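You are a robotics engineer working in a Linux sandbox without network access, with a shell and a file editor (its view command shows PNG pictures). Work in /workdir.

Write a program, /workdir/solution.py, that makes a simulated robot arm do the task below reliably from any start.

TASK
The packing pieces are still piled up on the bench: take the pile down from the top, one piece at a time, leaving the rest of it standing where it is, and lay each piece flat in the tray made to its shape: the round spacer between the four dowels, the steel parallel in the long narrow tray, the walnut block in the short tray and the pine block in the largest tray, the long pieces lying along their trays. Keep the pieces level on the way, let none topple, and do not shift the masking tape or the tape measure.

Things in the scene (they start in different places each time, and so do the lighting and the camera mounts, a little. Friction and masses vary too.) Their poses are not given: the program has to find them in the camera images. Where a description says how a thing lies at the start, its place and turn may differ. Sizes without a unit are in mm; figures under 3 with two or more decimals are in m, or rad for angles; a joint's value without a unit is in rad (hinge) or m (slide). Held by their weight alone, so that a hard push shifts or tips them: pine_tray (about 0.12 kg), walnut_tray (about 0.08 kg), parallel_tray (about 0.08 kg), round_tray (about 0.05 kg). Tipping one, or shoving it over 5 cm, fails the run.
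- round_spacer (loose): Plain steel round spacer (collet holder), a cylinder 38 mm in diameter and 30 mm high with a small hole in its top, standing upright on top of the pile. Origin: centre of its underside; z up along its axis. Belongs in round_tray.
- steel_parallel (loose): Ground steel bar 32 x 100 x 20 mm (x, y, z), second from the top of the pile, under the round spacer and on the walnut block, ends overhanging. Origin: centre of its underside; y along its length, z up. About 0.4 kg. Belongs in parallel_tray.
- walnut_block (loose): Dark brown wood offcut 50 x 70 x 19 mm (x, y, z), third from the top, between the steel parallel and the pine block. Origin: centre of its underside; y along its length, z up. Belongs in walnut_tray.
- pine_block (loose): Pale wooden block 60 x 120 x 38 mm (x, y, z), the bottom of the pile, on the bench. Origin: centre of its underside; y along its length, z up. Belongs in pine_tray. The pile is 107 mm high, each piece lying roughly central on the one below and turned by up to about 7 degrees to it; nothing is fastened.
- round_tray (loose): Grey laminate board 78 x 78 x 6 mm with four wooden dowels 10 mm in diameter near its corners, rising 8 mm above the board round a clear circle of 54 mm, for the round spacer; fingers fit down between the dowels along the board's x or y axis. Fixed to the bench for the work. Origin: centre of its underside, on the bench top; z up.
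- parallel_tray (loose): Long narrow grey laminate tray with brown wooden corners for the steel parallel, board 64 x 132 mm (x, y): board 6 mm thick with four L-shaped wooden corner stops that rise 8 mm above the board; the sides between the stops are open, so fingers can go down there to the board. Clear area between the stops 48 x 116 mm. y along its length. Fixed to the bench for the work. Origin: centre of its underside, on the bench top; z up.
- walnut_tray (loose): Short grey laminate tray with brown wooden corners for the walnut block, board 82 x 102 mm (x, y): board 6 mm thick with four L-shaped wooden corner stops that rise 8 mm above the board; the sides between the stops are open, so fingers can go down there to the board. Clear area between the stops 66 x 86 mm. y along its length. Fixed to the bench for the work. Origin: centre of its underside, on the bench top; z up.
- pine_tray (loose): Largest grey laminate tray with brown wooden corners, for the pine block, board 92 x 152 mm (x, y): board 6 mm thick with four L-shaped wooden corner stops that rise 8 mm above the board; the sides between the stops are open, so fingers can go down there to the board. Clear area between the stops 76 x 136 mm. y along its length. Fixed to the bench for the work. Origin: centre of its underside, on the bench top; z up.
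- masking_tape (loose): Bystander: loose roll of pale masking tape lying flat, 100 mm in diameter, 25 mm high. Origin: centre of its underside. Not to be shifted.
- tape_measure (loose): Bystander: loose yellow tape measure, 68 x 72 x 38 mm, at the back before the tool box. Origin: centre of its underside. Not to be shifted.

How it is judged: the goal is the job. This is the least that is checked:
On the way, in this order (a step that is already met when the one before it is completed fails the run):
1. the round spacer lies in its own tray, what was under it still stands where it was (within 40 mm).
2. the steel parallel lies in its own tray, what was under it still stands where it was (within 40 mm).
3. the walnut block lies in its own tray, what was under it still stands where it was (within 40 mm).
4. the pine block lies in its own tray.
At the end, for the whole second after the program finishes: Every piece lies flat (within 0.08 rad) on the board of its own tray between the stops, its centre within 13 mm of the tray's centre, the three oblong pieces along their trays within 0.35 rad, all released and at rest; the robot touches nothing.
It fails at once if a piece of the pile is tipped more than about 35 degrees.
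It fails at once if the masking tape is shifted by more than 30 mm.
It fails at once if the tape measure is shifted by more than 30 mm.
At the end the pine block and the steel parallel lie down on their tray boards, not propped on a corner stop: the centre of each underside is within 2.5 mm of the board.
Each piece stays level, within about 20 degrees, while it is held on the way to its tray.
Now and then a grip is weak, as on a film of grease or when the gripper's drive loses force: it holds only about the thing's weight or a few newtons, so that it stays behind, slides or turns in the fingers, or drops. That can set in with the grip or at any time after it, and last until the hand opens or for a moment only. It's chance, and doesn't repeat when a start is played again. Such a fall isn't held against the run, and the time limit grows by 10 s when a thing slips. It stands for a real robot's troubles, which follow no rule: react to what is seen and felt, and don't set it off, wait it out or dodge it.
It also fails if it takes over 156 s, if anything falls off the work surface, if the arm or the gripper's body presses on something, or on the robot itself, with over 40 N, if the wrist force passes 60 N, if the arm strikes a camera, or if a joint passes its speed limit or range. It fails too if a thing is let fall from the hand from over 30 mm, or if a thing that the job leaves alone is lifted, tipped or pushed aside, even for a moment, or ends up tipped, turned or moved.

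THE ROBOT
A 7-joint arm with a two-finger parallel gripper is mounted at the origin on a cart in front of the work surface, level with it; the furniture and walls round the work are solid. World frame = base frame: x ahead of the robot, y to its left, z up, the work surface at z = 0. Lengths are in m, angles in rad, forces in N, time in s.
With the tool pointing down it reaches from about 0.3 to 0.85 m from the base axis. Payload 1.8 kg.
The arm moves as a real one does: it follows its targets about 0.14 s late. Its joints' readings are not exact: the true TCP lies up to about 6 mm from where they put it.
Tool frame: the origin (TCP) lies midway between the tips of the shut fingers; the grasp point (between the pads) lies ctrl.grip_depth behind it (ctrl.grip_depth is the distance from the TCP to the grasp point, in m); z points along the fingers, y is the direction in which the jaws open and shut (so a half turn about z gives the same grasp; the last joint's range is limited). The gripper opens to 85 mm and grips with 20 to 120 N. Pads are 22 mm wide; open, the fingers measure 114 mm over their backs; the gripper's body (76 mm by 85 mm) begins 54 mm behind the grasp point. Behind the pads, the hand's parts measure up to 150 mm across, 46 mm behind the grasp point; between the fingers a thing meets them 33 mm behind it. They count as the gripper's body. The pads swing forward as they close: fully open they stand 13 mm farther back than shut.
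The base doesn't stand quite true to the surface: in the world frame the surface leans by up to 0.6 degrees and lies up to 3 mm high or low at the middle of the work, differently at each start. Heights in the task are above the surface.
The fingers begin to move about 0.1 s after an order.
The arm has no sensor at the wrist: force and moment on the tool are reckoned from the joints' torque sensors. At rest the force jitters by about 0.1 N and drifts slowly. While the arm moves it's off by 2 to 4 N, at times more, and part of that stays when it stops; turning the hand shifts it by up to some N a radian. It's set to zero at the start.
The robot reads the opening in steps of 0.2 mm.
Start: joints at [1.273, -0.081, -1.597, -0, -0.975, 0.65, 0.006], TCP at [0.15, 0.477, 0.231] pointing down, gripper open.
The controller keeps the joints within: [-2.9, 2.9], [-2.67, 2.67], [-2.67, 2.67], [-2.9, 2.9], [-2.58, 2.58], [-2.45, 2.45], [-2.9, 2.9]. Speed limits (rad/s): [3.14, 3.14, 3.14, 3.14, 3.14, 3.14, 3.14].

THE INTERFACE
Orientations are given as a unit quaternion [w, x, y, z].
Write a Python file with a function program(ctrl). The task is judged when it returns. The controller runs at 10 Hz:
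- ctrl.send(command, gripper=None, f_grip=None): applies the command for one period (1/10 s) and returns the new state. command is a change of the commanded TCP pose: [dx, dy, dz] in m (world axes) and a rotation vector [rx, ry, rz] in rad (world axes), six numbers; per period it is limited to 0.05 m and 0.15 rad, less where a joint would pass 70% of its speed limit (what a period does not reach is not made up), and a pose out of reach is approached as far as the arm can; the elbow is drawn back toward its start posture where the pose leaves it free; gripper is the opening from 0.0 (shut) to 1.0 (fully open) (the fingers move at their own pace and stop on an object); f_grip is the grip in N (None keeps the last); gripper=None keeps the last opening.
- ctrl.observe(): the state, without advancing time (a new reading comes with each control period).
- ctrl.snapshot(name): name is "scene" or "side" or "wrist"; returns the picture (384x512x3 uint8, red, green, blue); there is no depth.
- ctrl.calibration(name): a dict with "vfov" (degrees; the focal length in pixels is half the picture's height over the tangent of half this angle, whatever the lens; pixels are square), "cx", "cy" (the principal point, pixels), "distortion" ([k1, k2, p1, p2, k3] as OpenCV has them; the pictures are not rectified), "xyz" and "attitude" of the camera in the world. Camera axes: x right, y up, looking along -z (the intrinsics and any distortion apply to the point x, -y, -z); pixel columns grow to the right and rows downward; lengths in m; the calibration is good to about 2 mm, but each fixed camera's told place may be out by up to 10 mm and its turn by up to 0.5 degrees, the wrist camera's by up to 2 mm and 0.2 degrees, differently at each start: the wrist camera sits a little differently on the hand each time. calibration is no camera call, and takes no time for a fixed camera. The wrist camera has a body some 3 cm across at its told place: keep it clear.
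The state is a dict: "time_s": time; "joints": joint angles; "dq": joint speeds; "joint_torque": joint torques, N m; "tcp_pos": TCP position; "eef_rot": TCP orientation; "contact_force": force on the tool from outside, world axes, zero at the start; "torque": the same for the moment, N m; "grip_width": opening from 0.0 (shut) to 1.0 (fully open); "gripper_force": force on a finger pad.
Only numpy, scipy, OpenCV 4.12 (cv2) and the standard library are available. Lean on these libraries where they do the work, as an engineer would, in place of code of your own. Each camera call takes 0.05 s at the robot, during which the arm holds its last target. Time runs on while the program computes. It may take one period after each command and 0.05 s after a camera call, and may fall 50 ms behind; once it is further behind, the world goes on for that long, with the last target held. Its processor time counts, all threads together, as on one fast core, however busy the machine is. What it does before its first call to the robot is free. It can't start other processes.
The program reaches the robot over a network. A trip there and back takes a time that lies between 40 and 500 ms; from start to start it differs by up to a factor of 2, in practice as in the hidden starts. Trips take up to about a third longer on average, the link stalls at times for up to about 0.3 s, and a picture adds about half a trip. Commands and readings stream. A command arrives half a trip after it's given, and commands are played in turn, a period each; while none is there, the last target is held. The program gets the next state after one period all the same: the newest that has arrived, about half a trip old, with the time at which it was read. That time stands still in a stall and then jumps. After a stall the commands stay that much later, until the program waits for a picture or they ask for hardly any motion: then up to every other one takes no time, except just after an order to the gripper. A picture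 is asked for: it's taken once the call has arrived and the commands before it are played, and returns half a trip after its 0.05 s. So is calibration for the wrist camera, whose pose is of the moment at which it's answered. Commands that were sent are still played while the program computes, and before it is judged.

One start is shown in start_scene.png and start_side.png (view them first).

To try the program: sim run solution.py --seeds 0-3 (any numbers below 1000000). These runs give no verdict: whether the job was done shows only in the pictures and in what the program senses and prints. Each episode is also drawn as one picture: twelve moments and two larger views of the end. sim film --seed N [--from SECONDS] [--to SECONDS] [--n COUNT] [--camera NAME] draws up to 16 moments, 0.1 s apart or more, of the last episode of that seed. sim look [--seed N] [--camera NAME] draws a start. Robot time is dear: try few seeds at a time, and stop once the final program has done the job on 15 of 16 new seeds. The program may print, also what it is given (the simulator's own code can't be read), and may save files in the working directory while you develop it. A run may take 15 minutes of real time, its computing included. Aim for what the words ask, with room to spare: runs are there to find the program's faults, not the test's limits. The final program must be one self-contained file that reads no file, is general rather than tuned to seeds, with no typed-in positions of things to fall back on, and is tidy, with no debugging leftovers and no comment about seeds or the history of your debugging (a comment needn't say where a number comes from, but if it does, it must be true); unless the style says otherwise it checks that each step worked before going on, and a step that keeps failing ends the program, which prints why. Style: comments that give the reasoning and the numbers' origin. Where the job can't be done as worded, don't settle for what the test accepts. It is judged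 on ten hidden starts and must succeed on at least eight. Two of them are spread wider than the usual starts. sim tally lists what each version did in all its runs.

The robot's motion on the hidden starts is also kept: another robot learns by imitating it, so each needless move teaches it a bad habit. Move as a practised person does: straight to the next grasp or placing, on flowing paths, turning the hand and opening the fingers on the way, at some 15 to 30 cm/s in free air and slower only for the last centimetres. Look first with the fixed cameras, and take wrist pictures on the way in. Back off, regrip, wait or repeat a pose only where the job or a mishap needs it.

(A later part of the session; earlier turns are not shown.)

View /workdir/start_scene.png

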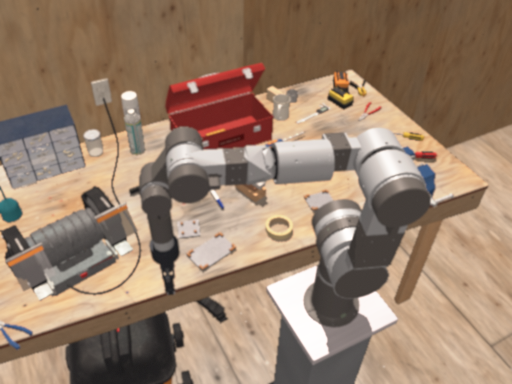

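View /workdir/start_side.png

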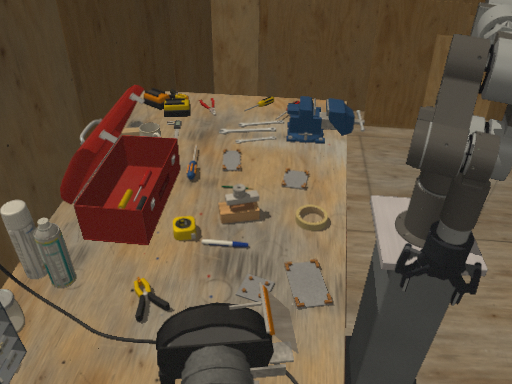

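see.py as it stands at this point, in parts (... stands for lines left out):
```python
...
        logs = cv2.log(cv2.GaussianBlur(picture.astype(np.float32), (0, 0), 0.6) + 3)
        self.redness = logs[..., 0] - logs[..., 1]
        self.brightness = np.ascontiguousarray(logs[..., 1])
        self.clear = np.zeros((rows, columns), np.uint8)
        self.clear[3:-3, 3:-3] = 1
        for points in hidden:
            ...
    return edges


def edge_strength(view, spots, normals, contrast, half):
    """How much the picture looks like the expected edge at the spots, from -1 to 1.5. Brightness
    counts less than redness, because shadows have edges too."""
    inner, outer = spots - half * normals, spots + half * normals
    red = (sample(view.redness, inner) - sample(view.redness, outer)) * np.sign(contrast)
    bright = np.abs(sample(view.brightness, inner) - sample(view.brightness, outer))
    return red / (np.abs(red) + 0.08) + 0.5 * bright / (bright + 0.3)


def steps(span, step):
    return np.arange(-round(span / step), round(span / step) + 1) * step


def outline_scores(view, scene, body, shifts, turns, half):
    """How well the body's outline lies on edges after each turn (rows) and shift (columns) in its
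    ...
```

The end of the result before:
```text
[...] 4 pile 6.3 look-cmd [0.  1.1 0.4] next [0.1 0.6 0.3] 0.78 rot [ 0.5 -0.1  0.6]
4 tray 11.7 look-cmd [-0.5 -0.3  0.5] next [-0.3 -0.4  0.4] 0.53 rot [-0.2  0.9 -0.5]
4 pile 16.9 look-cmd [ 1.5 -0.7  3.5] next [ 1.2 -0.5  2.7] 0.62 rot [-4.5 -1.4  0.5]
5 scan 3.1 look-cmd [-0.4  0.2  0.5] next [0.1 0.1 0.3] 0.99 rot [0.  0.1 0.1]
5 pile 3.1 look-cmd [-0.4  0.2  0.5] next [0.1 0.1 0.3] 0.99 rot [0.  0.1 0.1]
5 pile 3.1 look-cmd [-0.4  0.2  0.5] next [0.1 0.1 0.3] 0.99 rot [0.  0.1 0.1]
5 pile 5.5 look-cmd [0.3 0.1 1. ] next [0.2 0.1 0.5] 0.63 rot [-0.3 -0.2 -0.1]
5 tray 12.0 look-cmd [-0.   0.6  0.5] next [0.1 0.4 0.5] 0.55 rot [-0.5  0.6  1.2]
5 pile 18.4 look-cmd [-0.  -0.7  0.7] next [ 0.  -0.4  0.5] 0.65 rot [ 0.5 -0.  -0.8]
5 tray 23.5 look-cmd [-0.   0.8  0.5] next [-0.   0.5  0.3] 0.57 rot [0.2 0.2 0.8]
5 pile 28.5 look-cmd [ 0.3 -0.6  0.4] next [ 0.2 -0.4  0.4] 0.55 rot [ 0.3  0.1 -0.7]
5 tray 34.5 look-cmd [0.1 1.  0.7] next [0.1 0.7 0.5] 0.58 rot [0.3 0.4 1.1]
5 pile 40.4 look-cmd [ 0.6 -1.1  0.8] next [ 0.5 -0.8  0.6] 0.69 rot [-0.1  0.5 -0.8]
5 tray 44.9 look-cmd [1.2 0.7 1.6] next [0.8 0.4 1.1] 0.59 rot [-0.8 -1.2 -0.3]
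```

```bash
cd /workdir; python3 lg.py 1 29.5 30.9; echo; python3 lg.py 3 25.3 26.2; echo; python3 lg.py 5 30.8 31.8;  echo; python3 lg.py 2 31.8 32.6; echo; python3 lg.py 1 8 10
```

```text
29.53 cmd [446.9 316.   29.8] is [447.1 316.1  30.5] F [1.4 5.6 1.3] w 76.0 gf 0.0 None
29.65 cmd [446.9 316.   29.8] is [447.2 316.2  30.4] F [1.3 5.5 1.4] w 65.6 gf 0.0 None
29.75 cmd [446.9 316.   29.8] is [448.2 316.7  31.7] F [0.1 0.9 5.6] w 51.0 gf 5.5 None
29.85 cmd [446.9 316.   29.8] is [448.8 317.3  32. ] F [-0.   2.8 12.7] w 49.0 gf 48.8 None
29.94 cmd [446.9 316.   29.8] is [448.7 317.1  32. ] F [-0.8  2.8 14.9] w 49.0 gf 50.4 None
30.05 cmd [446.9 316.   32.1] is [448.7 317.1  31.8] F [-0.7  2.7 12.9] w 49.9 gf 8.1 None
30.14 cmd [446.9 316.   35.6] is [448.7 317.3  31.6] F [-0.4  4.1 10.3] w 50.6 gf 5.5 None
30.25 cmd [446.9 316.   41.3] is [448.7 317.3  31.6] F [-0.6  4.4 10.1] w 50.6 gf 5.5 None
30.35 cmd [446.9 315.8  50.6] is [448.7 317.3  31.6] F [-0.5  4.4 10. ] w 50.6 gf 5.4 None
30.44 cmd [446.2 306.5  60.7] is [448.7 317.3  31.7] F [1.1 5.6 4.7] w 50.6 gf 2.8 None
30.52 cmd [444.6 287.1  65.6] is [446.9 316.2  32.3] F [ 2.2  6.7 -0.9] w 49.6 gf 3.2 None
30.65 cmd [442.8 263.4  67.2] is [443.3 313.6  40.9] F [ 0.7  6.1 -1.7] w 49.0 gf 45.4 None
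30.76 cmd [440.9 238.9  67.1] is [444.8 311.3  55.3] F [ 0.9  7.9 -2.1] w 49.0 gf 45.4 None
30.84 cmd [438.9 214.4  66.6] is [449.  301.4  66.6] F [3.1 7.5 1.1] w 49.0 gf 45.4 None

25.36 cmd [526.9  25.6  27.3] is [527.3  25.7  27.8] F [-0.1 -0.6 -1.2] w 75.5 gf 0.0 None
25.46 cmd [526.9  25.6  27.3] is [527.3  25.7  27.8] F [-0.4 -0.5 -1.1] w 62.1 gf 0.0 None
25.57 cmd [526.9  25.6  27.3] is [529.7  25.2  30.1] F [-1.4 -2.4 -0.6] w 49.0 gf 41.5 None
25.68 cmd [526.9  25.6  27.3] is [530.   25.7  29.8] F [-1.5 -1.6 15.8] w 49.0 gf 51.1 None
25.77 cmd [526.9  25.6  29.6] is [530.   25.7  29.8] F [-1.3 -1.5 15.3] w 49.0 gf 50.8 None
25.85 cmd [526.9  25.6  33. ] is [530.   25.7  29.8] F [-1.  -2.4 15.2] w 49.0 gf 50.7 None
25.98 cmd [526.9  25.6  38.6] is [530.   25.7  29.8] F [-0.8 -2.2 15. ] w 49.0 gf 50.7 None
26.07 cmd [526.9  25.6  47.8] is [530.   25.7  29.8] F [-0.8 -2.2 14.2] w 49.0 gf 50.4 None
26.17 cmd [523.4  21.2  58.2] is [529.9  25.7  30. ] F [ 2.4 -2.1 -0.3] w 49.0 gf 42.5 None

30.85 cmd [559.4 368.5  32.9] is [559.7 368.5  33.5] F [-0.3 -1.1  0.1] w 76.0 gf 0.0 None
30.98 cmd [559.4 368.5  32.9] is [559.8 368.6  33.5] F [ 0.2 -1.  -0.5] w 63.3 gf 0.0 None
31.08 cmd [559.4 368.5  32.9] is [559.3 368.3  34.3] F [-4.7 -2.9  0.1] w 49.0 gf 43.0 None
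31.18 cmd [559.4 368.5  32.9] is [561.6 369.6  34.5] F [ 0.  -1.4  0.8] w 49.0 gf 43.0 None
31.25 cmd [559.4 368.5  35.3] is [561.1 369.2  34.3] F [-1.1 -2.9  4.2] w 49.0 gf 43.9 None
31.38 cmd [559.4 368.5  38.7] is [561.1 369.4  34.2] F [-0.5 -1.7  5. ] w 49.0 gf 45.8 None
31.48 cmd [559.4 368.5  44.4] is [561.1 369.4  34.2] F [-0.3 -1.7  6.2] w 49.0 gf 46.9 None
31.55 cmd [559.4 368.3  53.8] is [561.1 369.4  34.2] F [-0.5 -2.3  6.7] w 49.0 gf 47.0 None
31.66 cmd [560.6 358.4  64.3] is [561.1 369.4  34.2] F [-0.6 -2.1  6.4] w 49.0 gf 47.0 None
31.76 cmd [563.2 337.   69.5] is [561.1 369.4  34.2] F [ 0.5 -1.4  5.5] w 49.0 gf 47.0 None

31.82 cmd [ 580.5 -347.5   29. ] is [ 580.6 -347.6   30.4] F [-1.7  0.1  0. ] w 76.0 gf 0.0 None
31.92 cmd [ 580.5 -347.5   29. ] is [ 580.6 -347.6   29.6] F [-2.1  0.1 -0.1] w 69.0 gf 0.0 None
32.03 cmd [ 580.5 -347.5   29. ] is [ 580.9 -347.7   29.5] F [-2.5  0.5 -0.1] w 52.2 gf 0.0 None
32.13 cmd [ 580.5 -347.5   29. ] is [ 581.6 -348.5   30.2] F [-2.2 -1.2 -0.8] w 49.0 gf 44.9 None
32.23 cmd [ 580.5 -347.5   29. ] is [ 581.1 -348.2   29.8] F [-2.6 -0.4  1.4] w 49.0 gf 45.2 None
32.33 cmd [ 580.5 -347.5   31.4] is [ 581.2 -348.2   29.8] F [-1.8 -0.6  1.8] w 49.0 gf 45.4 None
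32.43 cmd [ 580.5 -347.5   34.8] is [ 581.2 -348.2   29.8] F [-2.6 -0.6  3.7] w 49.0 gf 45.6 None
32.48 cmd [ 580.5 -347.5   40.6] is [ 581.2 -348.2   29.8] F [-2.5 -0.4  4.2] w 49.0 gf 45.6 None

8.06 cmd [432.3 322.5  81.6] is [432.8 322.9  82.1] F [2.6 6.7 1.5] w 40.9 gf 0.1 None
8.18 cmd [432.3 322.5  81.6] is [433.5 323.1  82.5] F [2.9 5.8 1.1] w 36.5 gf 40.4 None
8.28 cmd [432.3 322.5  81.6] is [433.3 323.   82.5] F [2.  5.6 3.7] w 36.5 gf 40.9 None
8.38 cmd [432.3 322.5  83.9] is [433.3 323.   82.5] F [2.1 5.6 4.2] w 36.5 gf 40.9 None
8.47 cmd [432.3 322.5  87.4] is [433.3 323.   82.5] F [2.1 5.6 4.2] w 36.5 gf 40.9 None
8.55 cmd [432.3 322.5  93.1] is [433.3 323.   82.5] F [1.9 5.6 5.3] w 36.5 gf 40.9 None
8.67 cmd [432.5 321.7 102.4] is [433.3 323.   82.4] F [1.6 5.7 4.2] w 36.5 gf 40.8 None
8.77 cmd [435.3 310.  110.2] is [432.8 322.7  82.1] F [3.  7.3 0.7] w 37.2 gf 14.3 None
8.88 cmd [440.2 289.6 113.9] is [428.  319.2  83.8] F [ 0.3  5.  -1.4] w 37.2 gf 13.0 None
8.98 cmd [446.  265.1 115. ] is [429.3 320.1  94.4] F [ 1.4  6.1 -3.9] w 36.0 gf 43.7 None
9.06 cmd [452.  239.8 114.6] is [432.  318.2 103.5] F [ 1.8  7.5 -1.5] w 36.0 gf 43.7 None
9.16 cmd [458.  214.4 114. ] is [438.5 304.4 113.4] F [ 1.4  5.3 -1. ] w 36.0 gf 43.8 None
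9.27 cmd [464.1 189.1 113.4] is [445.8 281.3 119.2] F [ 0.7  6.7 -3.8] w 36.0 gf 43.8 None
9.37 cmd [470.1 163.8 112.8] is [450.5 255.7 118.9] F [ 1.1  4.3 -2.5] w 36.0 gf 43.8 None
9.48 cmd [476.1 138.5 112.2] is [457.8 226.3 118.6] F [ 2.1  4.2 -2.2] w 36.0 gf 43.8 None
9.54 cmd [482.2 113.1 111.6] is [461.4 211.4 118.3] F [ 1.   6.4 -1.9] w 36.0 gf 43.8 None
9.68 cmd [488.2  87.8 111. ] is [470.  175.4 117.5] F [ 2.4  5.  -1.7] w 36.0 gf 43.8 None
9.76 cmd [494.2  62.5 110.4] is [474.6 156.4 117.1] F [ 1.1  4.5 -2.3] w 36.0 gf 43.8 None
9.87 cmd [500.2  37.2 109.8] is [481.2 128.8 116.4] F [ 1.1  4.6 -2.9] w 36.0 gf 43.8 None
9.97 cmd [506.3  11.8 109.2] is [487.5 101.2 115.9] F [ 0.7  4.4 -2.9] w 36.0 gf 43.8 None
```

```bash
cd /workdir; python3 - <<'E'
s=open('see.py').read()
a=s.index("def edge_strength"); b=s.index("def steps(")
s=s[:a]+'''def edge_strength(view, spots, normals, contrast, half):
    """How much the picture looks like the expected edge at the spots, about 1 for a clear one.
    Brightness counts little, because shadows have edges too. Only where steel meets a board or
    the bench, which has grey stains, must it do most of the work."""
    inner, outer = spots - half * normals, spots + half * normals
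    red = sample(view.redness, inner) - sample(view.redness, outer)
    bright = np.abs(sample(view.brightness, inner) - sample(view.brightness, outer))
    coloured = red * np.sign(contrast) / (np.abs(red) + 0.08) + 0.5 * bright / (bright + 0.3)
    either = bright + 2 * np.abs(red)
    return np.where(np.abs(contrast) > 0.105, coloured, either / (either + 0.25))


'''+s[b:]
s=s.replace("        self.clear = np.zeros","        self.yellowness = 2 * logs[..., 1] - logs[..., 0] - logs[..., 2]\n        self.clear = np.zeros")
s+='''

def hunt(view, body, centre, span):
    """Try a stray piece at every yaw and place within span of centre. Returns the likeliest poses."""
    shifts, matches = box(steps(0.04, 0.004), steps(0.04, 0.004), [0]), []
    for tile in box(steps(span - 0.035, 0.07), steps(span - 0.035, 0.07), [0]):
        for yaw in all_yaws(body):
            body.pose = pose(*(centre + tile), yaw)
            scores = outline_scores(view, [body], body, shifts, [(0, 0, 0)], 3.0)[0]
            matches.append((scores.max(), body.pose @ pose(*shifts[scores.argmax()])))
    best = []
    for score, place in sorted(matches, key=lambda match: -match[0]):
        if score > 0 and len(best) < 5 and all(np.linalg.norm(place[:, 3] - other[:, 3]) > 0.008 for other in best):
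            best.append(place)
    return best


def likeness(view, scene, body):
    """How well a fitted piece explains the picture: the mean strength of the edges along its
    outline, less a penalty for the share of its face that has the wrong colour."""
    points, _, _ = visible_edges(view, scene, [body])[body]
    face = (view.paint([body])[0] > 0) & (view.clear > 0)
    if len(points) < 25 or not face.any():
        return 0.0
    redness = view.redness[face] - np.median(view.redness[view.clear > 0])
    wrong = np.mean(np.abs(redness - body.parts[0][1]) > 0.12)
    return outline_scores(view, scene, body, np.zeros((1, 3)), [(0, 0, 0)], 1.5)[0, 0] - 0.5 * wrong
'''
open('see.py','w').write(s)

s=open('act.py').read()
s=s.replace("WRIST_TURN = 2.3  # how far the last joint is let turn, of its 2.9 rad\n","""WRIST_TURN = 2.4  # how far the last joint is planned to turn; the rest of its 2.9 rad is for corrections
START = pose(0.15, 0.477, 0.231, 1.273 - 0.006)  # task; the yaw is the first joint less the last
# The part of the bench that is searched, and that is free of the tool box and the machines.
BENCH_LOW, BENCH_HIGH = np.array([0.26, -0.44]), np.array([0.78, 0.44])
""")
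s=s.replace("def trajectory(poses, gently):\n    \"\"\"One hand pose a period along the given ones, with rounded corners and a smooth speed.\"\"\"",
"def trajectory(poses, landing, creep):\n    \"\"\"One hand pose a period along the given ones, with rounded corners and a smooth speed.\n    A landing slows down over the last centimetres and goes its last creep metres at 12 mm/s.\"\"\"")
s=s.replace("""    if gently:  # slow for the last centimetres, arriving at 12 mm/s
        speed = np.minimum(speed, 0.012 + 3.0 * left)""","""    if landing:
        speed = np.minimum(speed, 0.012 + 3.0 * (left - creep).clip(0))""")
s=s[:s.index("class Arm:")]+'''class Arm:
    """Moves the hand through absolute poses and takes the wrist pictures."""

    def __init__(self, ctrl):
        self.ctrl = ctrl
        # The wrist camera's told pose follows the joint readings, so asking once is enough.
        self.calibration = ctrl.calibration("wrist")
        self.state = ctrl.observe()
        camera = from_quaternion(self.calibration["xyz"], self.calibration["attitude"])
        self.mount = np.linalg.inv(self.hand) @ camera
        # Commands are relative to the commanded pose. The first readings sag up to 9 mm below it.
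        self.target = START

    @property
    def hand(self):
        return from_quaternion(self.state["tcp_pos"], self.state["eef_rot"]) @ FLIP

    @property
    def width(self):
        return self.state["grip_width"] * FULL_OPENING

    def step(self, target=None, opening=None):
        target = self.target if target is None else target
        command = np.r_[target[:3, 3] - self.target[:3, 3], as_six(target @ np.linalg.inv(self.target))[3:]]
        gripper = None if opening is None else min(1.0, opening / FULL_OPENING)
        self.state = self.ctrl.send(command, gripper=gripper, f_grip=GRIP_FORCE)
        self.target = target

    def move(self, *poses, opening=None, stop=lambda: False):
        """Go through the poses in free air, setting the opening once the fingers are clear of
        what they have left. If stop() turns true, brake and return False."""
        start = self.target
        for target in trajectory([start, *poses], landing=False, creep=0):
            stride = coordinates(target) - coordinates(self.target)
            if opening is not None and np.linalg.norm(target[:3, 3] - start[:3, 3]) > 0.04:
                self.step(target, opening)
                opening = None
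            else:
                self.step(target)
            if stop():
                for share in (0.6, 0.25):
                    self.step(from_coordinates(coordinates(self.target) + share * stride))
                return False
        if opening is not None:
            self.step(opening=opening)
        return True

    def land(self, *poses, opening=None, creep=0.0, stop=lambda: False):
        """Come down through the poses. Returns False if stop() turns true or the hand is held up
        by 12 N, three times the force's error in motion. The commands run ahead of the arm, so it
        is then called back to the height at which that was felt."""
        free = self.state["contact_force"][2]
        for target in trajectory([self.target, *poses], landing=True, creep=creep):
            self.step(target, opening)
            opening = None
            if stop() or self.state["contact_force"][2] - free > 12:
                self.step(raised(self.target, min(self.hand[2, 3], self.target[2, 3] + 0.03)))
                return False
        return True

    def look(self):
        """A wrist picture. The arm runs 0.14 s late, so it first gets a period to arrive."""
        self.step()
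        picture = self.ctrl.snapshot("wrist")
        self.state = self.ctrl.observe()
        hand = self.hand
        if np.linalg.norm(hand[:3, 3] - self.target[:3, 3]) > 0.012:
            self.target = hand  # far more than the usual 1 to 4 mm: a command was cut short
        hidden = [apply(hand, part) for part in hand_outline(self.width)]
        return View(picture, self.calibration, hand @ self.mount, hidden)

    def best_turn(self, hand, symmetry):
        """Of the poses that grasp alike, the one that takes little turning, keeps the last joint
        near its middle and does not swing the camera out over the machines beside the work."""
        now, bearing = coordinates(self.target)[-1], np.arctan2(hand[1, 3], hand[0, 3])

        def cost(option):
            joint, camera = abs(wrap(yaw_of(option) - bearing)), (option @ self.mount)[:2, 3]
            outside = camera[0] > BENCH_HIGH[0] or not BENCH_LOW[1] < camera[1] < BENCH_HIGH[1]
            turn = abs(coordinates(option)[-1] - now) / METRES_PER_RADIAN
            return turn + 0.3 * joint + 5 * outside + 100 * (joint > WRIST_TURN)

        return min((hand @ pose(yaw=turn) for turn in np.arange(0, 6.28, symmetry)), key=cost)

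    def nearest_turn(self, hand, symmetry):
        """Of the poses that grasp alike, the one nearest to the hand's present yaw."""
        return hand @ pose(yaw=symmetry * round(wrap(yaw_of(self.target) - yaw_of(hand)) / symmetry))

    def way_up(self, z):
        """The way straight up to height z, if the hand is lower."""
        return [raised(self.target, z)] if self.target[2, 3] < z - 0.005 else []


# ---------------------------------------------------------------------------- the job

PILE = "pile"
# Hand poses from which the wrist camera sees a third of the bench each. The first lies on the way
# in and shows the strip that the grinder hides from the side camera.
LOOKOUTS = [pose(0.49, y, 0.27, 1.3) for y in (0.29, 0.0, -0.29)]
# Fingertip height over a piece's underside. Heights are seen to about 3 mm, so this keeps the
# tips off what it lies on, and off the dowels, and leaves at least 11 mm of pad on the piece.
TIP_HEIGHT = {"round spacer": 0.011, "steel parallel": 0.0075, "walnut block": 0.0075, "pine block": 0.014}
PLAY = 0.024  # how much wider than a piece the fingers come down
CLEAR_HEIGHT = 0.06  # clears the 38 mm tape measure and the filled trays
SUPPORTED = 0.55  # right fits have about 0.9 of their outline on edges, wrong ones about 0.2
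ATTEMPTS = 5


def tiles(low, high, size):
    counts = np.ceil((high - low) / size).astype(int)
    span = (high - low) / counts
    return [(low + span * index, low + span * index + span) for index in np.ndindex(*counts)]


def level(m):
    return pose(*m[:3, 3], yaw_of(m))


def flat_freedom(body, height):
    """Prior deviations of a body that lies flat."""
    return 0.01, 0.01, height, 0, 0, 0.1 if body.symmetry else 0


def grasp_pose(name, place):
    return level(place) @ pose(z=TIP_HEIGHT[name] - tip_retreat(PIECES[name][1]))


def heights_at(points, bodies):
    """The top of the bodies over each point, or -1 where there is none."""
    heights = np.full(len(points), -1.0)
    for body in bodies:
        for corners, _ in body.parts:
            corners = apply(body.pose, corners)
            hull = cv2.convexHull(np.float32(corners[:, :2]))
            inside = [cv2.pointPolygonTest(hull, (x, y), False) >= 0 for x, y, _ in points.tolist()]
            heights[inside] = np.maximum(heights[inside], corners[:, 2].max())
    return heights


class Job:
    def __init__(self, ctrl):
        self.ctrl = ctrl
        self.pieces = {name: make_piece(name) for name in PIECES}
        self.things = {**{name: make_tray(name) for name in PIECES}, PILE: make_pile()}
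        self.found = set()  # things with a pose
        self.measured = set()  # those whose pose comes from the wrist camera
        self.stacked = list(reversed(PIECES))  # pieces in the pile, from the bottom up
        self.read_layout()
        self.arm = Arm(ctrl)

    # -- finding the pile and the trays

    def candidates(self, view, key, covered=()):
        body = self.things[key]
        # A tall thing looks different from place to place, so the pile is sought tile by tile.
        size, step = (0.3 * view.eye[2] + 0.04, 0.006) if key == PILE else (1.0, 0.004)
        matches = [match for low, high in tiles(BENCH_LOW, BENCH_HIGH, size)
                   if view.shows((low + high) / 2, margin=np.linalg.norm(high - low) / 2)
                   for match in search(view, body, low, high, all_yaws(body), step, covered=covered)]
        return sorted(matches, key=lambda match: -match[0])

    def near(self, place):
        """The found things that a thing at this place would overlap."""
        return {key for key in self.found if np.linalg.norm(self.things[key].xy - place[:2, 3]) < 0.075}

    def read_layout(self):
        """Take the clear matches in the side picture, best first and each place only once. In
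        sample pictures, empty places scored up to 0.5 for a tray and 0.77 for the pile. The scene
        camera would add little, as the arm stands between it and the work."""
        calibration = self.ctrl.calibration("side")
        view = View(self.ctrl.snapshot("side"), calibration, from_quaternion(calibration["xyz"], calibration["attitude"]))
        matches = [(score, key, place) for key in self.things for score, place in self.candidates(view, key)
                   if score > (0.8 if key == PILE else 0.56)]
        for _, key, place in sorted(matches, key=lambda match: -match[0]):
            if key not in self.found and not self.near(place):
                self.things[key].pose = place
                self.found.add(key)

    def confirm(self, key, place):
        """Record a wrist measurement. The side camera's error is much the same all over the
        bench, so the first thing that both have seen also corrects the others."""
        if key in self.found - self.measured and not self.side_corrected:
            shift = place[:3, 3] - self.things[key].pose[:3, 3]
            for other in self.found - self.measured:
                self.things[other].pose = pose(*shift) @ self.things[other].pose
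            self.side_corrected = True
        self.found -= self.near(place) - self.measured
        self.things[key].pose = place
        self.found.add(key)
        self.measured.add(key)

    def forget(self, key):
        self.found.discard(key)
        self.measured.discard(key)

    def fit_pile(self, view, place=None):
        """Fit the stacked pieces, from a rough pose of the pile or else from where they were."""
        scene = [self.pieces[name] for name in self.stacked]
        if place is not None:
            for name in self.stacked:
                self.pieces[name].pose = place @ pose(z=height_in_pile(name))
        blocks = scene[:3]
        # Each is turned up to 7 degrees on the one below. The top one hides the rest and goes first.
        for block in [blocks[-1], *blocks[:-1]]:
            grid_fit(view, scene, block, x=0.018, y=0.012, yaw=0.25)
        freedom = {block: flat_freedom(block, 0) for block in blocks}
        if SPACER in self.stacked:
            spacer = scene[-1]
            spacer.pose = blocks[-1].pose @ pose(z=PIECES[self.stacked[-2]][2])
            shifts = box(steps(0.03, 0.001), steps(0.012, 0.001), [0])
            spacer.pose = spacer.pose @ pose(*shifts[np.argmax(rim_scores(view, spacer, shifts))])
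            freedom[spacer] = (0.0005, 0.0005, 0, 0, 0, 0)
        # The whole pile shows its height best, so later pictures may hardly change that.
        support = fine_fit(view, scene, freedom, common_height=0.0002 if place is None else 0.005)
        print('pile', [(np.round(b.pose[:3,3]*1e3,1).tolist(), round(np.degrees(yaw_of(b.pose)),1), round(support[b],2)) for b in scene])  #DEV
        note(view, scene, 'pile')  #DEV
        return min(support[blocks[-1]], np.mean([support[block] for block in blocks])) > SUPPORTED

    def scan(self, view, held=()):
        """Search a wrist picture for whatever has not been found yet."""
        for key in [key for key in self.things if key not in self.found]:
            for score, place in self.candidates(view, key, held)[:4]:
                if score < 0.38 or self.near(place) & self.measured:
                    continue
                if key == PILE:
                    good, place = self.fit_pile(view, place), self.pieces[self.stacked[0]].pose
                else:
                    tray = make_tray(key)
                    tray.pose = place
                    grid_fit(view, [tray, *held], tray, x=0.008, y=0.008, yaw=0.1)
                    support = fine_fit(view, [tray, *held], {tray: flat_freedom(tray, 0.005)})[tray]
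                    print('scan', key, round(score,2), round(support,2), tray.xy.round(3))  #DEV
                    note(view, [tray], 'scan')  #DEV
                    good, place = support > 0.75, tray.pose
                if good:
                    self.confirm(key, place)
                    break

    def find(self, keys, lookouts=LOOKOUTS, held=None, grasp=None):
        """Look from the lookouts, nearest first. Returns whether these things are all found."""
        for lookout in sorted(lookouts, key=lambda p: np.linalg.norm(p[:2, 3] - self.arm.target[:2, 3])):
            if self.found >= set(keys):
                break
            self.arm.move(*self.arm.way_up(0.14), lookout)
            view = self.arm.look()
            if held:
                held.pose = self.arm.hand @ grasp
            self.scan(view, [held] if held else [])
        return self.found >= set(keys)

    def pile_top(self):
        return sum(PIECES[name][2] for name in self.stacked)

    def approach_spacer(self):
        """Go above the whole pile and measure it, and make sure that every tray is known."""
        arm, pile, tray = self.arm, self.things[PILE], self.things[SPACER]
        self.find(self.things, LOOKOUTS[:1])
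        for _ in range(3):
            if not self.find([PILE]):
                break
            # The spacer is round, so the hand takes it already turned to suit its tray.
            hover = pose(*pile.xy, self.pile_top() + 0.06, yaw_of(tray.pose))
            arm.move(arm.best_turn(hover, tray.symmetry), opening=PIECES[SPACER][1] + PLAY)
            view = arm.look()
            yaws = yaw_of(pile.pose) + steps(0.45, 0.09)
            if any(self.fit_pile(view, place) for _, place in search(view, pile, pile.xy - 0.04, pile.xy + 0.04, yaws, 0.003)):
                self.confirm(PILE, self.pieces[self.stacked[0]].pose)
            else:
                self.forget(PILE)
            self.scan(view)
            if self.found >= set(self.things) and np.linalg.norm(pile.xy - arm.target[:2, 3]) < 0.05:
                self.pieces[SPACER].pose = pose(*self.pieces[SPACER].pose[:3, 3], yaw_of(arm.target))
                return True
            if not self.find(self.things):
                break
        raise Failure("cannot find the pile and all four trays; found for: " + ", ".join(sorted(self.found)))

    def approach_block(self, name):
        """Go above the top block and measure the pile again. Returns whether it still stands."""
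        arm = self.arm
        hover = raised(grasp_pose(name, self.pieces[name].pose), max(self.pile_top() + 0.055, 0.1))
        arm.move(*arm.way_up(0.085), arm.best_turn(hover, np.pi), opening=PIECES[name][1] + PLAY)
        return self.fit_pile(arm.look())

    # -- moving a piece

    def holding(self, name):
        """The pads give about 1 mm; without the piece the fingers shut."""
        return abs(self.arm.width - PIECES[name][1]) < 0.005

    def grip(self, name):
        """Shut the fingers. Returns whether they hold the piece firmly, once they have stopped."""
        arm, still = self.arm, 0
        arm.step(opening=0.0)
        for _ in range(25):
            width, time = arm.width, arm.state["time_s"]
            arm.step()
            if arm.state["time_s"] > time and width - arm.width < 0.0005:
                if self.holding(name) and arm.state["gripper_force"] > GRIP_FORCE / 2:
                    return True
                still += arm.state["gripper_force"] > 1 or arm.width < PIECES[name][1]
                if still >= 3:
                    break
        return False

    def release(self, opening):
        """Open the fingers and see that they have."""
        self.arm.step(opening=opening)
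        for _ in range(20):
            if self.arm.width > min(opening, FULL_OPENING) - 0.003:
                return
            self.arm.step()
        raise Failure("the fingers do not open")

    def pick(self, name, hand, play=PLAY, stray=False):
        """Come down round the piece and grip it. Returns its pose in the hand, or None."""
        arm, piece = self.arm, self.pieces[name]
        _, width, height = PIECES[name]
        above = raised(hand, piece.pose[2, 3] + height + 0.02)
        if stray:  # come in over everything, and feel for what the picture may have missed
            above = raised(above, max(CLEAR_HEIGHT, self.pile_top()) + 0.04)
        landed = arm.land(above, hand, opening=width + play, creep=0.02 if stray else 0.0)
        if not landed and arm.target[2, 3] + tip_retreat(width) > piece.pose[2, 3] + height - 0.006:
            return None  # held up too high to get the pads on the piece
        for _ in range(2):
            if self.grip(name):
                # The jaws centre and square the piece; along them it stays where it was.
                x, _, z = (np.linalg.inv(arm.hand) @ piece.pose)[:3, 3]
                print('grasp offset', np.round((np.linalg.inv(arm.hand) @ piece.pose)[:3, 3]*1e3,1), round(arm.width*1e3,1))  #DEV
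                return pose(x, 0, z)
            weak = self.holding(name)
            self.release(width + play)
            if not weak:
                break
            print(f"The grip on the {name} is weak; gripping again.")
        return None

    def measure_held(self, view, name, scene, grasp):
        """The piece's pose in the hand, and whether the picture bears it out."""
        piece, hand = self.pieces[name], self.arm.hand
        yaw = 0.01 if piece.symmetry else 0
        piece.pose = hand @ grasp
        grid_fit(view, scene, piece, x=0.006)
        support = fine_fit(view, scene, {piece: (0.004, 0.002, 0.0015, 0, 0.004, yaw)})[piece]
        best = support, piece.pose
        if support < 0.75:  # it may have slid or swung between the pads
            for pitch in steps(0.5, 0.25):
                piece.pose = hand @ small_move([0, 0, 0, 0, pitch, 0]) @ pose(z=-0.005) @ grasp
                grid_fit(view, scene, piece, x=0.02, z=0.009, pitch=0.16)
                slid = fine_fit(view, scene, {piece: (0.004, 0.002, 0.004, 0, 0.1, yaw)})[piece]
                print('   slid', round(support,2), round(slid,2), np.round(as_six(np.linalg.inv(hand) @ piece.pose)*1e3))  #DEV
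                if slid > max(best[0], support + 0.15):
                    best = slid, piece.pose
        support, piece.pose = best
        print('held', np.round(as_six(np.linalg.inv(hand) @ piece.pose)*1e3,1), round(support,2))  #DEV
        return (np.linalg.inv(hand) @ piece.pose, True) if support > SUPPORTED else (grasp, False)

    def carry(self, name, grasp):
        """Take the piece over its tray and measure the tray. Returns the picture, or None if the
        piece is lost on the way; its pose is then where that happened."""
        arm, piece, tray = self.arm, self.pieces[name], self.things[name]

        def lost():
            if self.holding(name):
                piece.pose = arm.hand @ grasp
            return not self.holding(name)

        height = max(CLEAR_HEIGHT, self.pile_top() + 0.015) - grasp[2, 3]
        for _ in range(3):
            # Stopping 8 mm short lets the camera see the near stops past the end of the piece.
            hover = raised(arm.best_turn(level(tray.pose), tray.symmetry) @ pose(x=-0.008), height)
            lift = raised(arm.target, max(arm.target[2, 3] + 0.04, height + 0.01))
            if not arm.move(lift, hover, stop=lost):
                return None
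            view = arm.look()
            if lost():
                return None
            seen = Body(tray.parts, tray.pose)
            grid_fit(view, [seen, piece], seen, x=0.024, y=0.024, yaw=0.15)
            support = fine_fit(view, [seen, piece], {seen: flat_freedom(seen, 0.004)})[seen]
            print('tray', np.round((seen.pose[:3,3]-tray.pose[:3,3])*1e3,1), np.round(seen.pose[:3,3]*1e3,1), round(support,2))  #DEV
            if support > SUPPORTED:
                self.confirm(name, seen.pose)
                return view
            note(view, [seen, piece], 'notray')  #DEV
            self.forget(name)
            if not self.find([name], held=piece, grasp=grasp):
                break
        raise Failure(f"cannot find the tray for the {name}")

    def place(self, name, grasp):
        """Carry the piece to its tray and lay it down. Returns whether it is seen lying there."""
        arm, piece, tray = self.arm, self.pieces[name], self.things[name]
        view = self.carry(name, grasp)
        if view is None:
            return False
        scene = [tray, piece]
        grasp, sure = self.measure_held(view, name, scene, grasp)
        note(view, scene, 'tray')  #DEV
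        # Aiming half a millimetre high sets it down without pressing: the arm yields 1 mm to 6 N.
        seat = arm.nearest_turn(tray.pose, tray.symmetry) @ pose(z=BOARD)
        hand = pose(z=0.0005) @ seat @ np.linalg.inv(grasp)
        arm.land(pose(z=0.025) @ hand, hand, creep=0.0 if sure else 0.02, stop=lambda: not self.holding(name))
        piece.pose = seat
        if not self.holding(name):
            return False
        # The picture is taken while the fingers open, so this check costs no extra stop.
        arm.step(opening=PIECES[name][1] + 0.015)
        view = arm.look()
        grid_fit(view, scene, piece, x=0.008, y=0.006, yaw=0.05)
        support = fine_fit(view, scene, {body: flat_freedom(body, 0.002) for body in scene})
        print('seat', np.round(as_six(np.linalg.inv(tray.pose) @ piece.pose)*1e3)[[0,1,2,5]], [round(v,2) for v in support.values()])  #DEV
        note(view, scene, 'seat')  #DEV
        return support[piece] > SUPPORTED and self.seated(name)

    def seated(self, name):
        """Whether the piece lies on its board, within the stops to the 1.5 mm that can be seen.
        On a stop it would be 4 to 8 mm higher."""
        piece, tray = self.pieces[name], self.things[name]
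        relative = np.linalg.inv(tray.pose) @ piece.pose
        outline = apply(relative, piece.parts[0][0])[:, :2]
        if name == SPACER:
            excess = np.linalg.norm(outline, axis=1).max() - 0.027
        else:
            excess = (np.abs(outline) - np.array(TRAYS[name][:2]) / 2 + STOP).max()
        return excess < 0.0015 and abs(relative[2, 3] - BOARD) < 0.0035

    # -- mishaps

    def others(self, name):
        """Everything known besides this piece, from the bottom up."""
        trays = [self.things[key] for key in PIECES if key in self.found]
        return trays + [self.pieces[key] for key in reversed(PIECES) if key != name]

    def spot(self, view, name, around, span):
        """Look for a stray piece lying flat near a place: on the bench, a tray or the pile."""
        piece, others, base = self.pieces[name], self.others(name), self.things[PILE].pose[:3, 3]
        places = hunt(view, piece, np.r_[around, base[2]], span)
        if self.stacked and np.linalg.norm(around - base[:2]) < span + 0.05:
            places += hunt(view, piece, self.pieces[self.stacked[-1]].pose[:3, 3] * (1, 1, 0) + (0, 0, base[2] + self.pile_top()), 0.04)
        fits = []
        for place in places:
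            piece.pose = place
            scene = sorted(others + [piece], key=lambda body: body.pose[2, 3] + 0.02 * (body is piece))
            grid_fit(view, scene, piece, x=0.006, y=0.006, z=0.012, yaw=0.1)
            fine_fit(view, scene, {piece: flat_freedom(piece, 0.006)})
            fits.append((likeness(view, scene, piece), piece.pose))
        print('spot', [(round(float(s),2), np.round(p[:3,3]*1e3).tolist()) for s, p in fits])  #DEV
        score, piece.pose = max(fits, key=lambda fit: fit[0], default=(0, piece.pose))
        note(view, [piece], 'spot')  #DEV
        return score > 0.4

    def relocate(self, name):
        """Go above where the piece was last known and find it. Returns the picture."""
        arm, around = self.arm, self.pieces[name].xy.copy()
        for z, span in ((0.17, 0.105), (0.3, 0.175)):
            hover = arm.best_turn(pose(*around, z, yaw_of(arm.target)), np.pi / 2)
            arm.move(*arm.way_up(max(CLEAR_HEIGHT, self.pile_top()) + 0.05), hover, opening=FULL_OPENING)
            view = arm.look()
            if self.spot(view, name, around, span):
                return view
        raise Failure(f"the {name} is not to be seen lying flat near where it was lost")

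    def plan_regrasp(self, view, name):
        """A hand pose and finger play with room for the fingers beside a stray piece."""
        piece, width = self.pieces[name], PIECES[name][1]
        hand = self.arm.best_turn(grasp_pose(name, piece.pose), np.pi)
        if name == SPACER:
            upright = pose(*hand[:3, 3], yaw_of(self.arm.target))
            options = [(abs(turn) * 0.001, self.arm.best_turn(upright @ pose(yaw=turn), np.pi)) for turn in steps(1.5, 0.3)]
        else:
            options = [(abs(x) * 0.1, hand @ pose(x=x)) for x in steps(PIECES[name][0] / 5, 0.007)]
        bench_yellow, plans = np.median(view.yellowness[view.clear > 0]), []
        for effort, option in options:
            for play in (PLAY, PLAY / 2):
                # Fingers are 22 by 15 mm; the links, 40 mm higher, stand out 35 mm from the pads.
                y = (width + play) / 2
                points = np.vstack([box(steps(0.013, 0.0065), side * (y + np.array(out)), [z]) for side in (-1, 1)
                                    for out, z in (((-0.004, 0.002, 0.009, 0.016), 0.0), ((0.025, 0.036), 0.04))])
                world = apply(option, points)
                heights = heights_at(world, self.others(name))
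                # The masking tape and the tape measure are the yellow things.
                yellow = sample(view.yellowness, view.project(world * (1, 1, 0) + (0, 0, 0.02))[None])[0]
                heights[yellow > bench_yellow + 0.14] = 0.038
                rise = max(0.0, (heights + 0.003 - world[:, 2] - tip_retreat(width)).max())
                plans.append((rise + effort + 0.002 * (play < PLAY), rise, option, play))
        _, rise, option, play = min(plans, key=lambda plan: plan[0])
        print('regrasp', round(rise*1e3,1), play)  #DEV
        if TIP_HEIGHT[name] + rise > PIECES[name][2] - 0.004:
            raise Failure(f"there is no room for the fingers beside the {name}")
        return pose(z=rise) @ option, play

    # -- the whole job

    def transfer(self, name):
        """Move the top piece of the pile to its tray."""
        standing = self.approach_spacer() if name == SPACER else self.approach_block(name)
        self.stacked.remove(name)
        grasp = None
        if standing:
            grasp = self.pick(name, self.arm.nearest_turn(grasp_pose(name, self.pieces[name].pose), np.pi))
        for _ in range(ATTEMPTS):
            if grasp is not None and self.place(name, grasp):
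                return
            print(f"The {name} is not in its tray; looking for it.")
            view = self.relocate(name)
            if self.seated(name):
                return
            grasp = self.pick(name, *self.plan_regrasp(view, name), stray=True)
        raise Failure(f"the {name} could not be laid in its tray in {ATTEMPTS} attempts")

    def run(self):
        for name in PIECES:
            self.transfer(name)
        self.arm.move(*self.arm.way_up(0.09))


def program(ctrl):
    try:
        Job(ctrl).run()
    except Failure as failure:
        print("Stopped:", failure)
    else:
        print("All four pieces lie in their trays.")
'''
s=s.replace("        self.stacked = list(reversed","        self.side_corrected = False\n        self.stacked = list(reversed")
s=s.replace("        self.arm.move(*self.arm.way_up(0.09))","        self.arm.move(raised(self.arm.target, 0.09))")
open('act.py','w').write(s)
E
./go.sh 6-11
```

```text
seed 6: ran (45.74 s, 1.07 s of it while the program computed)
  peaks (forces smoothed over 0.04 s; joint_speed as a share of its limit): {'wrist_N': 8.43, 'joint_speed': 0.33}
  printed:
    4.6 pile [([479.2, -329.6, -1.0], (23.1), (0.07)), ([495.5, -311.0, 37.0], (23.1), (0.97)), ([490.9, -315.6, 56.0], (21.8), (1.0)), ([497.3, -312.0, 76.0], (22.9), (0.87))]
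    7.2 grasp offset [  0.4  -0.  -10.5] 36.5
    8.7 tray [16.  15.2 -2. ] [ 347.1 -234.4   -3. ] 0.99
    8.7 held [ -0.1  -0.3 -11.8   0.    0.2   0. ] 0.96
    10.8 seat [  -2.   -0.    5. 1564.] [(0.93), (0.94)]
    13.6 pile [([459.7, -322.6, -1.0], (22.2), (0.39)), ([494.5, -311.2, 37.0], (22.0), (0.96)), ([489.5, -315.8, 56.0], (21.3), (0.94))]
    16.0 grasp offset [-0.1  0.4 -7.6] 30.7
    18.7 tray [13.9 11.9 -2.2] [705.   10.3  -3.2] 0.92
    18.7 held [-2.9 -0.5 -8.4  0.   0.2 -0. ] 0.94
    20.8 seat [ 0. -0.  5.  2.] [(0.74), (0.93)]
    24.1 pile [([477.2, -316.7, -1.0], (18.9), (0.2)), ([493.6, -311.1, 37.0], (21.9), (0.94))]
    26.5 grasp offset [-0.1  0.7 -5.2] 48.5
    29.6 tray [15.3  5.3  0.7] [ 4.304e+02  2.556e+02 -3.000e-01] 0.85
    29.6 held [ 0.7 -0.6 -6.3  0.  -0.2  2.5] 1.0
    31.6 seat [ 1.  0.  5. -0.] [(0.67), (0.96)]
    35.2 pile [([493.7, -309.2, -1.0], (21.7), (0.95))]
    37.7 grasp offset [-0.2  0.3 -9.6] 58.9
    40.9 tray [15.2  4.4 -0.6] [566.4 274.7  -1.6] 0.92
    40.9 held [ -0.2  -0.6 -10.9  -0.    0.3  -1.3] 0.97
    42.9 seat [ 0. -1.  6.  3.] [(0.83), (0.94)]
    44.2 All four pieces lie in their trays.
seed 7: ran (44.48 s, 0.43 s of it while the program computed)
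  peaks (forces smoothed over 0.04 s; joint_speed as a share of its limit): {'wrist_N': 7.48, 'joint_speed': 0.37}
  printed:
    3.8 pile [([647.7, 29.9, -2.5], (-3.8), (1.0)), ([657.0, 29.9, 35.5], (-3.7), (0.97)), ([650.3, 30.5, 54.5], (-3.3), (1.0)), ([659.9, 30.6, 74.5], (-2.3), (0.84))]
    6.4 grasp offset [ -0.1   0.3 -10.5] 36.5
    8.8 tray [ 7.5  1.5 -5. ] [ 607.2 -365.9   -7.4] 1.0
    8.8 held [ -0.7   0.8 -11.6   0.    0.2   0. ] 0.86
    10.9 seat [-1.000e+00 -0.000e+00  6.000e+00  1.569e+03] [(0.93), (0.67)]
    14.2 pile [([646.2, 31.1, -2.5], (-3.9), (0.75)), ([656.3, 31.1, 35.5], (-4.3), (0.84)), ([649.5, 30.7, 54.5], (-3.7), (0.9))]
    16.7 grasp offset [-0.2 -0.  -7.6] 30.7
    19.2 tray [ 6.8 -1.9 -0.8] [562.5 278.7  -3.3] 0.9
    19.2 held [-2.2  0.7 -7.9 -0.   0.1  2. ] 0.94
    21.2 seat [-1.  0.  6.  2.] [(0.72), (0.9)]
    24.1 pile [([648.6, 30.2, -2.6], (-3.8), (0.92)), ([658.1, 30.3, 35.4], (-4.0), (0.9))]
    26.4 grasp offset [-0.4 -0.1 -5.2] 48.7
    29.3 tray [11.1 -2.5 -0.2] [334.8 290.1  -2.7] 0.81
    29.3 held [-0.7  0.6 -6.3  0.  -0.5  2.8] 0.99
    31.1 seat [-1.00e+00  2.00e+00  5.00e+00 -3.14e+03] [(0.67), (0.97)]
    34.2 pile [([649.2, 31.1, -2.7], (-3.5), (0.99))]
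    36.7 grasp offset [-0.4  0.7 -9.4] 59.1
    39.8 tray [ 5.2  0.1 -5.2] [ 400.9 -307.3   -7.7] 0.95
    39.8 held [ -0.5   0.5 -10.3  -0.   -0.2   2.4] 0.99
    41.7 seat [-0.000e+00  2.000e+00  6.000e+00  3.141e+03] [(0.82), (0.93)]
    43.0 All four pieces lie in their trays.
seed 8: ran (46.78 s, 3.38 s of it while the program computed)
  peaks (forces smoothed over 0.04 s; joint_speed as a share of its limit): {'wrist_N': 26.65, 'joint_speed': 0.38}
  printed:
    2.8 scan pine block 0.84 0.99 [0.582 0.337]
    5.4 pile [([597.5, 46.7, -3.2], (7.8), (0.82)), ([587.9, 46.7, 34.8], (6.7), (0.85)), ([590.1, 48.2, 53.8], (7.6), (0.79)), ([577.0, 49.0, 73.8], (7.1), (0.85))]
    8.2 grasp offset [ -0.2   0.3 -10.4] 36.3
    10.5 tray [-5.8 11.6 -1.8] [ 407.7 -281.    -5. ] 1.0
    10.5 held [ -1.2   0.9 -11.8  -0.    0.2   0. ] 0.95
    12.7 seat [-0.000e+00 -1.000e+00  6.000e+00  1.568e+03] [(0.97), (0.97)]
    15.9 pile [([577.4, 45.0, -3.3], (7.0), (0.58)), ([588.1, 47.4, 34.7], (5.5), (0.76)), ([590.3, 48.4, 53.7], (7.5), (0.89))]
    18.4 grasp offset [-0.3 -0.1 -7.4] 30.7
    21.1 tray [-7.4  9.8 -2. ] [ 514.2 -310.8   -5.2] 0.93
    21.1 held [-3.9  0.6 -8.4 -0.   0.3  0.7] 0.94
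    23.2 seat [-2.  0.  5.  4.] [(0.76), (0.92)]
    26.3 pile [([557.8, 43.1, -3.3], (7.0), (0.37)), ([588.7, 48.0, 34.7], (5.9), (0.71))]
    26.3 The walnut block is not in its tray; looking for it.
    27.9 spot [(0.91, [586.0, 47.0, 28.0]), (0.48, [588.0, 45.0, -19.0]), (0.39, [564.0, 46.0, -10.0]), (0.39, [565.0, 43.0, -10.0]), (0.55, [553.0, 42.0, -23.0]), (0.91, [587.0, 47.0, 31.0]), (0.37, [596.0, 39.0, 24.0]), (0.36, [594.0, 52.0, 22.0]), (0.18, [582.0, 57.0, 31.0])]
    27.9 regrasp 0.0 0.024
    32.8 grasp offset [-0.4 -0.1 -5. ] 48.7
    35.0 tray [-6.9 -4.4 -1.7] [414.7 159.   -4.8] 0.86
    35.0 held [ 1.1  0.7 -3.6 -0.   0.6 -0.2] 1.0
    37.1 seat [ 3. -3.  5.  8.] [(0.72), (0.92)]
    39.8 pile [([547.2, 40.4, -3.3], (7.3), (0.44))]
    39.8 The pine block is not in its tray; looking for it.
    41.4 spot [(0.17, [563.0, 71.0, -17.0]), (0.27, [440.0, -16.0, 9.0]), (0.18, [454.0, -11.0, -5.0]), (0.17, [524.0, 36.0, -6.0]), (0.05, [601.0, 96.0, -3.0])]
    43.6 spot [(-0.03, [376.0, 169.0, -11.0]), (-0.22, [376.0, 175.0, -3.0]), (-0.03, [371.0, 167.0, -9.0]), (0.22, [568.0, 71.0, -18.0]), (-0.19, [419.0, 123.0, 3.0])]
    43.6 Stopped: the pine block is not to be seen lying flat near where it was lost
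seed 9: ran (47.2 s, 0.83 s of it while the program computed)
  peaks (forces smoothed over 0.04 s; joint_speed as a share of its limit): {'wrist_N': 8.59, 'joint_speed': 0.35}
  printed:
    2.7 scan pine block 0.6 0.98 [0.475 0.296]
    6.0 pile [([457.1, -282.9, -2.3], (-2.2), (0.95)), ([448.2, -285.5, 35.7], (2.5), (0.71)), ([447.5, -278.2, 54.7], (-1.6), (0.99)), ([444.7, -277.4, 74.7], (-0.0), (0.78))]
    8.7 grasp offset [  0.7   0.3 -10.5] 36.5
    10.2 tray [ 1.7  6.3 -3.2] [ 614.8 -260.6   -5.4] 0.99
    10.2 held [ -1.4  -0.5 -12.2   0.    0.3   0. ] 0.98
    12.4 seat [1.000e+00 1.000e+00 6.000e+00 1.569e+03] [(0.93), (0.88)]
    15.4 pile [([456.2, -284.2, -2.4], (-2.6), (0.92)), ([443.8, -281.2, 35.6], (2.9), (0.8)), ([446.5, -279.7, 54.6], (-2.7), (0.97))]
    17.9 grasp offset [-0.4  0.4 -7.6] 30.7
    20.0 tray [-2.  11.4 -1.9] [ 475.  -119.5   -4.2] 0.91
    20.0 held [-3.  -0.6 -8.8  0.   0.4 -0.7] 0.92
    22.1 seat [0. 1. 5. 9.] [(0.75), (0.92)]
    24.7 pile [([457.1, -284.3, -2.5], (-2.7), (0.83)), ([447.8, -281.0, 35.5], (2.7), (0.8))]
    27.2 grasp offset [-0.6  0.6 -5.3] 48.7
    30.6 tray [ 3.7 10.6 -4.2] [620.8 315.7  -6.5] 0.83
    30.6 held [ 0.1 -0.9 -6.7  0.  -0.   0.4] 1.0
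    32.6 seat [  -0.   -0.    5. 3141.] [(0.64), (0.96)]
    36.4 pile [([456.9, -283.8, -2.5], (-2.3), (0.84))]
    39.0 grasp offset [-0.5  0.9 -9.7] 58.9
    42.5 tray [-2.  -1.5 -1.7] [473.  294.3  -5.1] 0.94
    42.5 held [  0.9  -0.9 -11.3   0.    0.4   2. ] 0.98
    44.4 seat [   -0.    -0.     5. -3141.] [(0.78), (0.92)]
    45.7 All four pieces lie in their trays.
seed 10: ran (40.56 s, 0.38 s of it while the program computed)
  peaks (forces smoothed over 0.04 s; joint_speed as a share of its limit): {'wrist_N': 8.5, 'joint_speed': 0.36}
  printed:
    3.8 pile [([588.5, -27.4, -3.4], (52.2), (1.0)), ([584.3, -35.1, 34.6], (49.9), (0.9)), ([584.7, -37.6, 53.6], (52.3), (1.0)), ([594.0, -30.9, 73.6], (52.9), (0.62))]
    6.4 grasp offset [ -0.2   0.1 -10.4] 36.5
    8.5 tray [-0.5 -7.5 -1.9] [648.  301.7  -5.3] 0.98
    8.5 held [ -2.    1.  -11.4  -0.    0.1   0. ] 0.93
    10.7 seat [-0.  0.  5. -2.] [(0.94), (0.9)]
    13.3 pile [([586.9, -27.8, -3.5], (52.5), (0.88)), ([582.6, -35.6, 34.5], (49.5), (0.9)), ([583.0, -37.6, 53.5], (52.6), (1.0))]
    15.7 grasp offset [-0.2  0.4 -7.7] 30.7
    17.8 tray [-3.9 -9.9 -0.1] [412.6 211.4  -3.5] 0.94
    17.8 held [-3.8  1.2 -8.5 -0.   0.2  1.1] 0.92
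    19.8 seat [-0.  1.  5.  2.] [(0.79), (0.93)]
    22.3 pile [([588.3, -27.9, -3.7], (52.4), (0.95)), ([583.8, -36.0, 34.3], (49.5), (0.89))]
    24.7 grasp offset [-0.3  0.5 -5.4] 48.7
    26.7 tray [ -2.6 -13.4  -2.4] [ 613.8 -252.1   -5.8] 0.89
    26.7 held [-0.2  1.2 -7.4  0.  -0.3  4.1] 1.0
    28.7 seat [ 0.  1.  5. -0.] [(0.7), (0.97)]
    31.1 pile [([585.7, -25.9, -3.7], (52.5), (0.73))]
    33.6 grasp offset [ -0.7   1.  -10. ] 59.1
    35.9 tray [-5.1 -8.  -0.2] [ 331.4 -266.7   -3.6] 0.96
    35.9 held [  0.2   1.3 -11.9  -0.    0.2   1.8] 0.98
    37.8 seat [-1.  2.  5. -2.] [(0.82), (0.93)]
    39.1 All four pieces lie in their trays.
seed 11: ran (54.47 s, 0.86 s of it while the program computed)
  peaks (forces smoothed over 0.04 s; joint_speed as a share of its limit): {'wrist_N': 10.62, 'joint_speed': 0.33}
  printed:
    4.5 pile [([527.4, -236.1, -4.9], (163.9), (0.87)), ([523.9, -235.0, 33.1], (160.4), (1.0)), ([529.4, -238.4, 52.1], (160.0), (1.0)), ([517.0, -229.6, 72.1], (160.0), (0.54))]
    7.4 grasp offset [  0.5   0.3 -10.5] 36.5
    9.3 tray [ 2.9 -5.6 -3.5] [644.3  44.3  -8.5] 0.99
    9.3 held [ -1.7  -0.7 -12.5   0.    0.3   0. ] 0.93
    11.5 seat [-0.000e+00 -1.000e+00  6.000e+00  1.568e+03] [(0.98), (0.96)]
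    15.1 pile [([523.6, -235.4, -5.0], (163.5), (0.91)), ([521.2, -234.5, 33.0], (159.9), (0.87)), ([526.4, -238.1, 52.0], (159.6), (0.98))]
    17.8 grasp offset [-0.4  0.3 -7.6] 30.7
    20.8 tray [ 2.6 -5.5 -4.4] [568.  260.4  -9.3] 0.94
    20.8 held [ 1.  -1.3 -6.   0.  -0.3 -1.4] 0.96
    22.9 seat [ 6.000e+00 -2.000e+00  5.000e+00  3.141e+03] [(0.77), (0.96)]
    26.4 pile [([524.0, -235.1, -5.1], (163.0), (0.59)), ([522.9, -235.1, 32.9], (159.5), (0.67))]
    29.1 grasp offset [-0.5  0.6 -5.2] 48.7
    30.1 The walnut block is not in its tray; looking for it.
    31.2 spot [(0.8, [519.0, -234.0, 26.0]), (0.49, [492.0, -222.0, -23.0]), (0.52, [477.0, -216.0, -24.0]), (0.42, [547.0, -244.0, 18.0]), (0.8, [519.0, -234.0, 26.0]), (0.83, [519.0, -235.0, 28.0]), (0.23, [532.0, -229.0, 30.0]), (0.28, [506.0, -239.0, 25.0]), (0.23, [502.0, -224.0, 36.0]), (0.14, [519.0, -232.0, 45.0])]
    31.2 regrasp 0.0 0.024
    36.4 grasp offset [-0.3  0.2 -5. ] 48.7
    38.7 tray [ 0.9  3.9 -3. ] [ 370.3 -330.2   -7.9] 0.84
    38.7 held [ 1.  -0.7 -3.9  0.   0.2 -0.5] 1.0
    40.7 seat [-1.00e+00  2.00e+00  5.00e+00 -3.14e+03] [(0.68), (0.96)]
    43.6 pile [([525.0, -233.8, -5.2], (164.3), (0.58))]
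    46.3 grasp offset [-0.4  0.2 -9.6] 58.9
    49.4 tray [ 7.5 -9.2 -4.3] [428.8 224.7  -9.3] 0.98
    49.4 held [ -0.   -0.7 -12.5  -0.    0.3  -3.1] 0.99
    51.5 seat [ 0.  0.  5. -5.] [(0.84), (0.9)]
    52.9 All four pieces lie in their trays.
6 run
```

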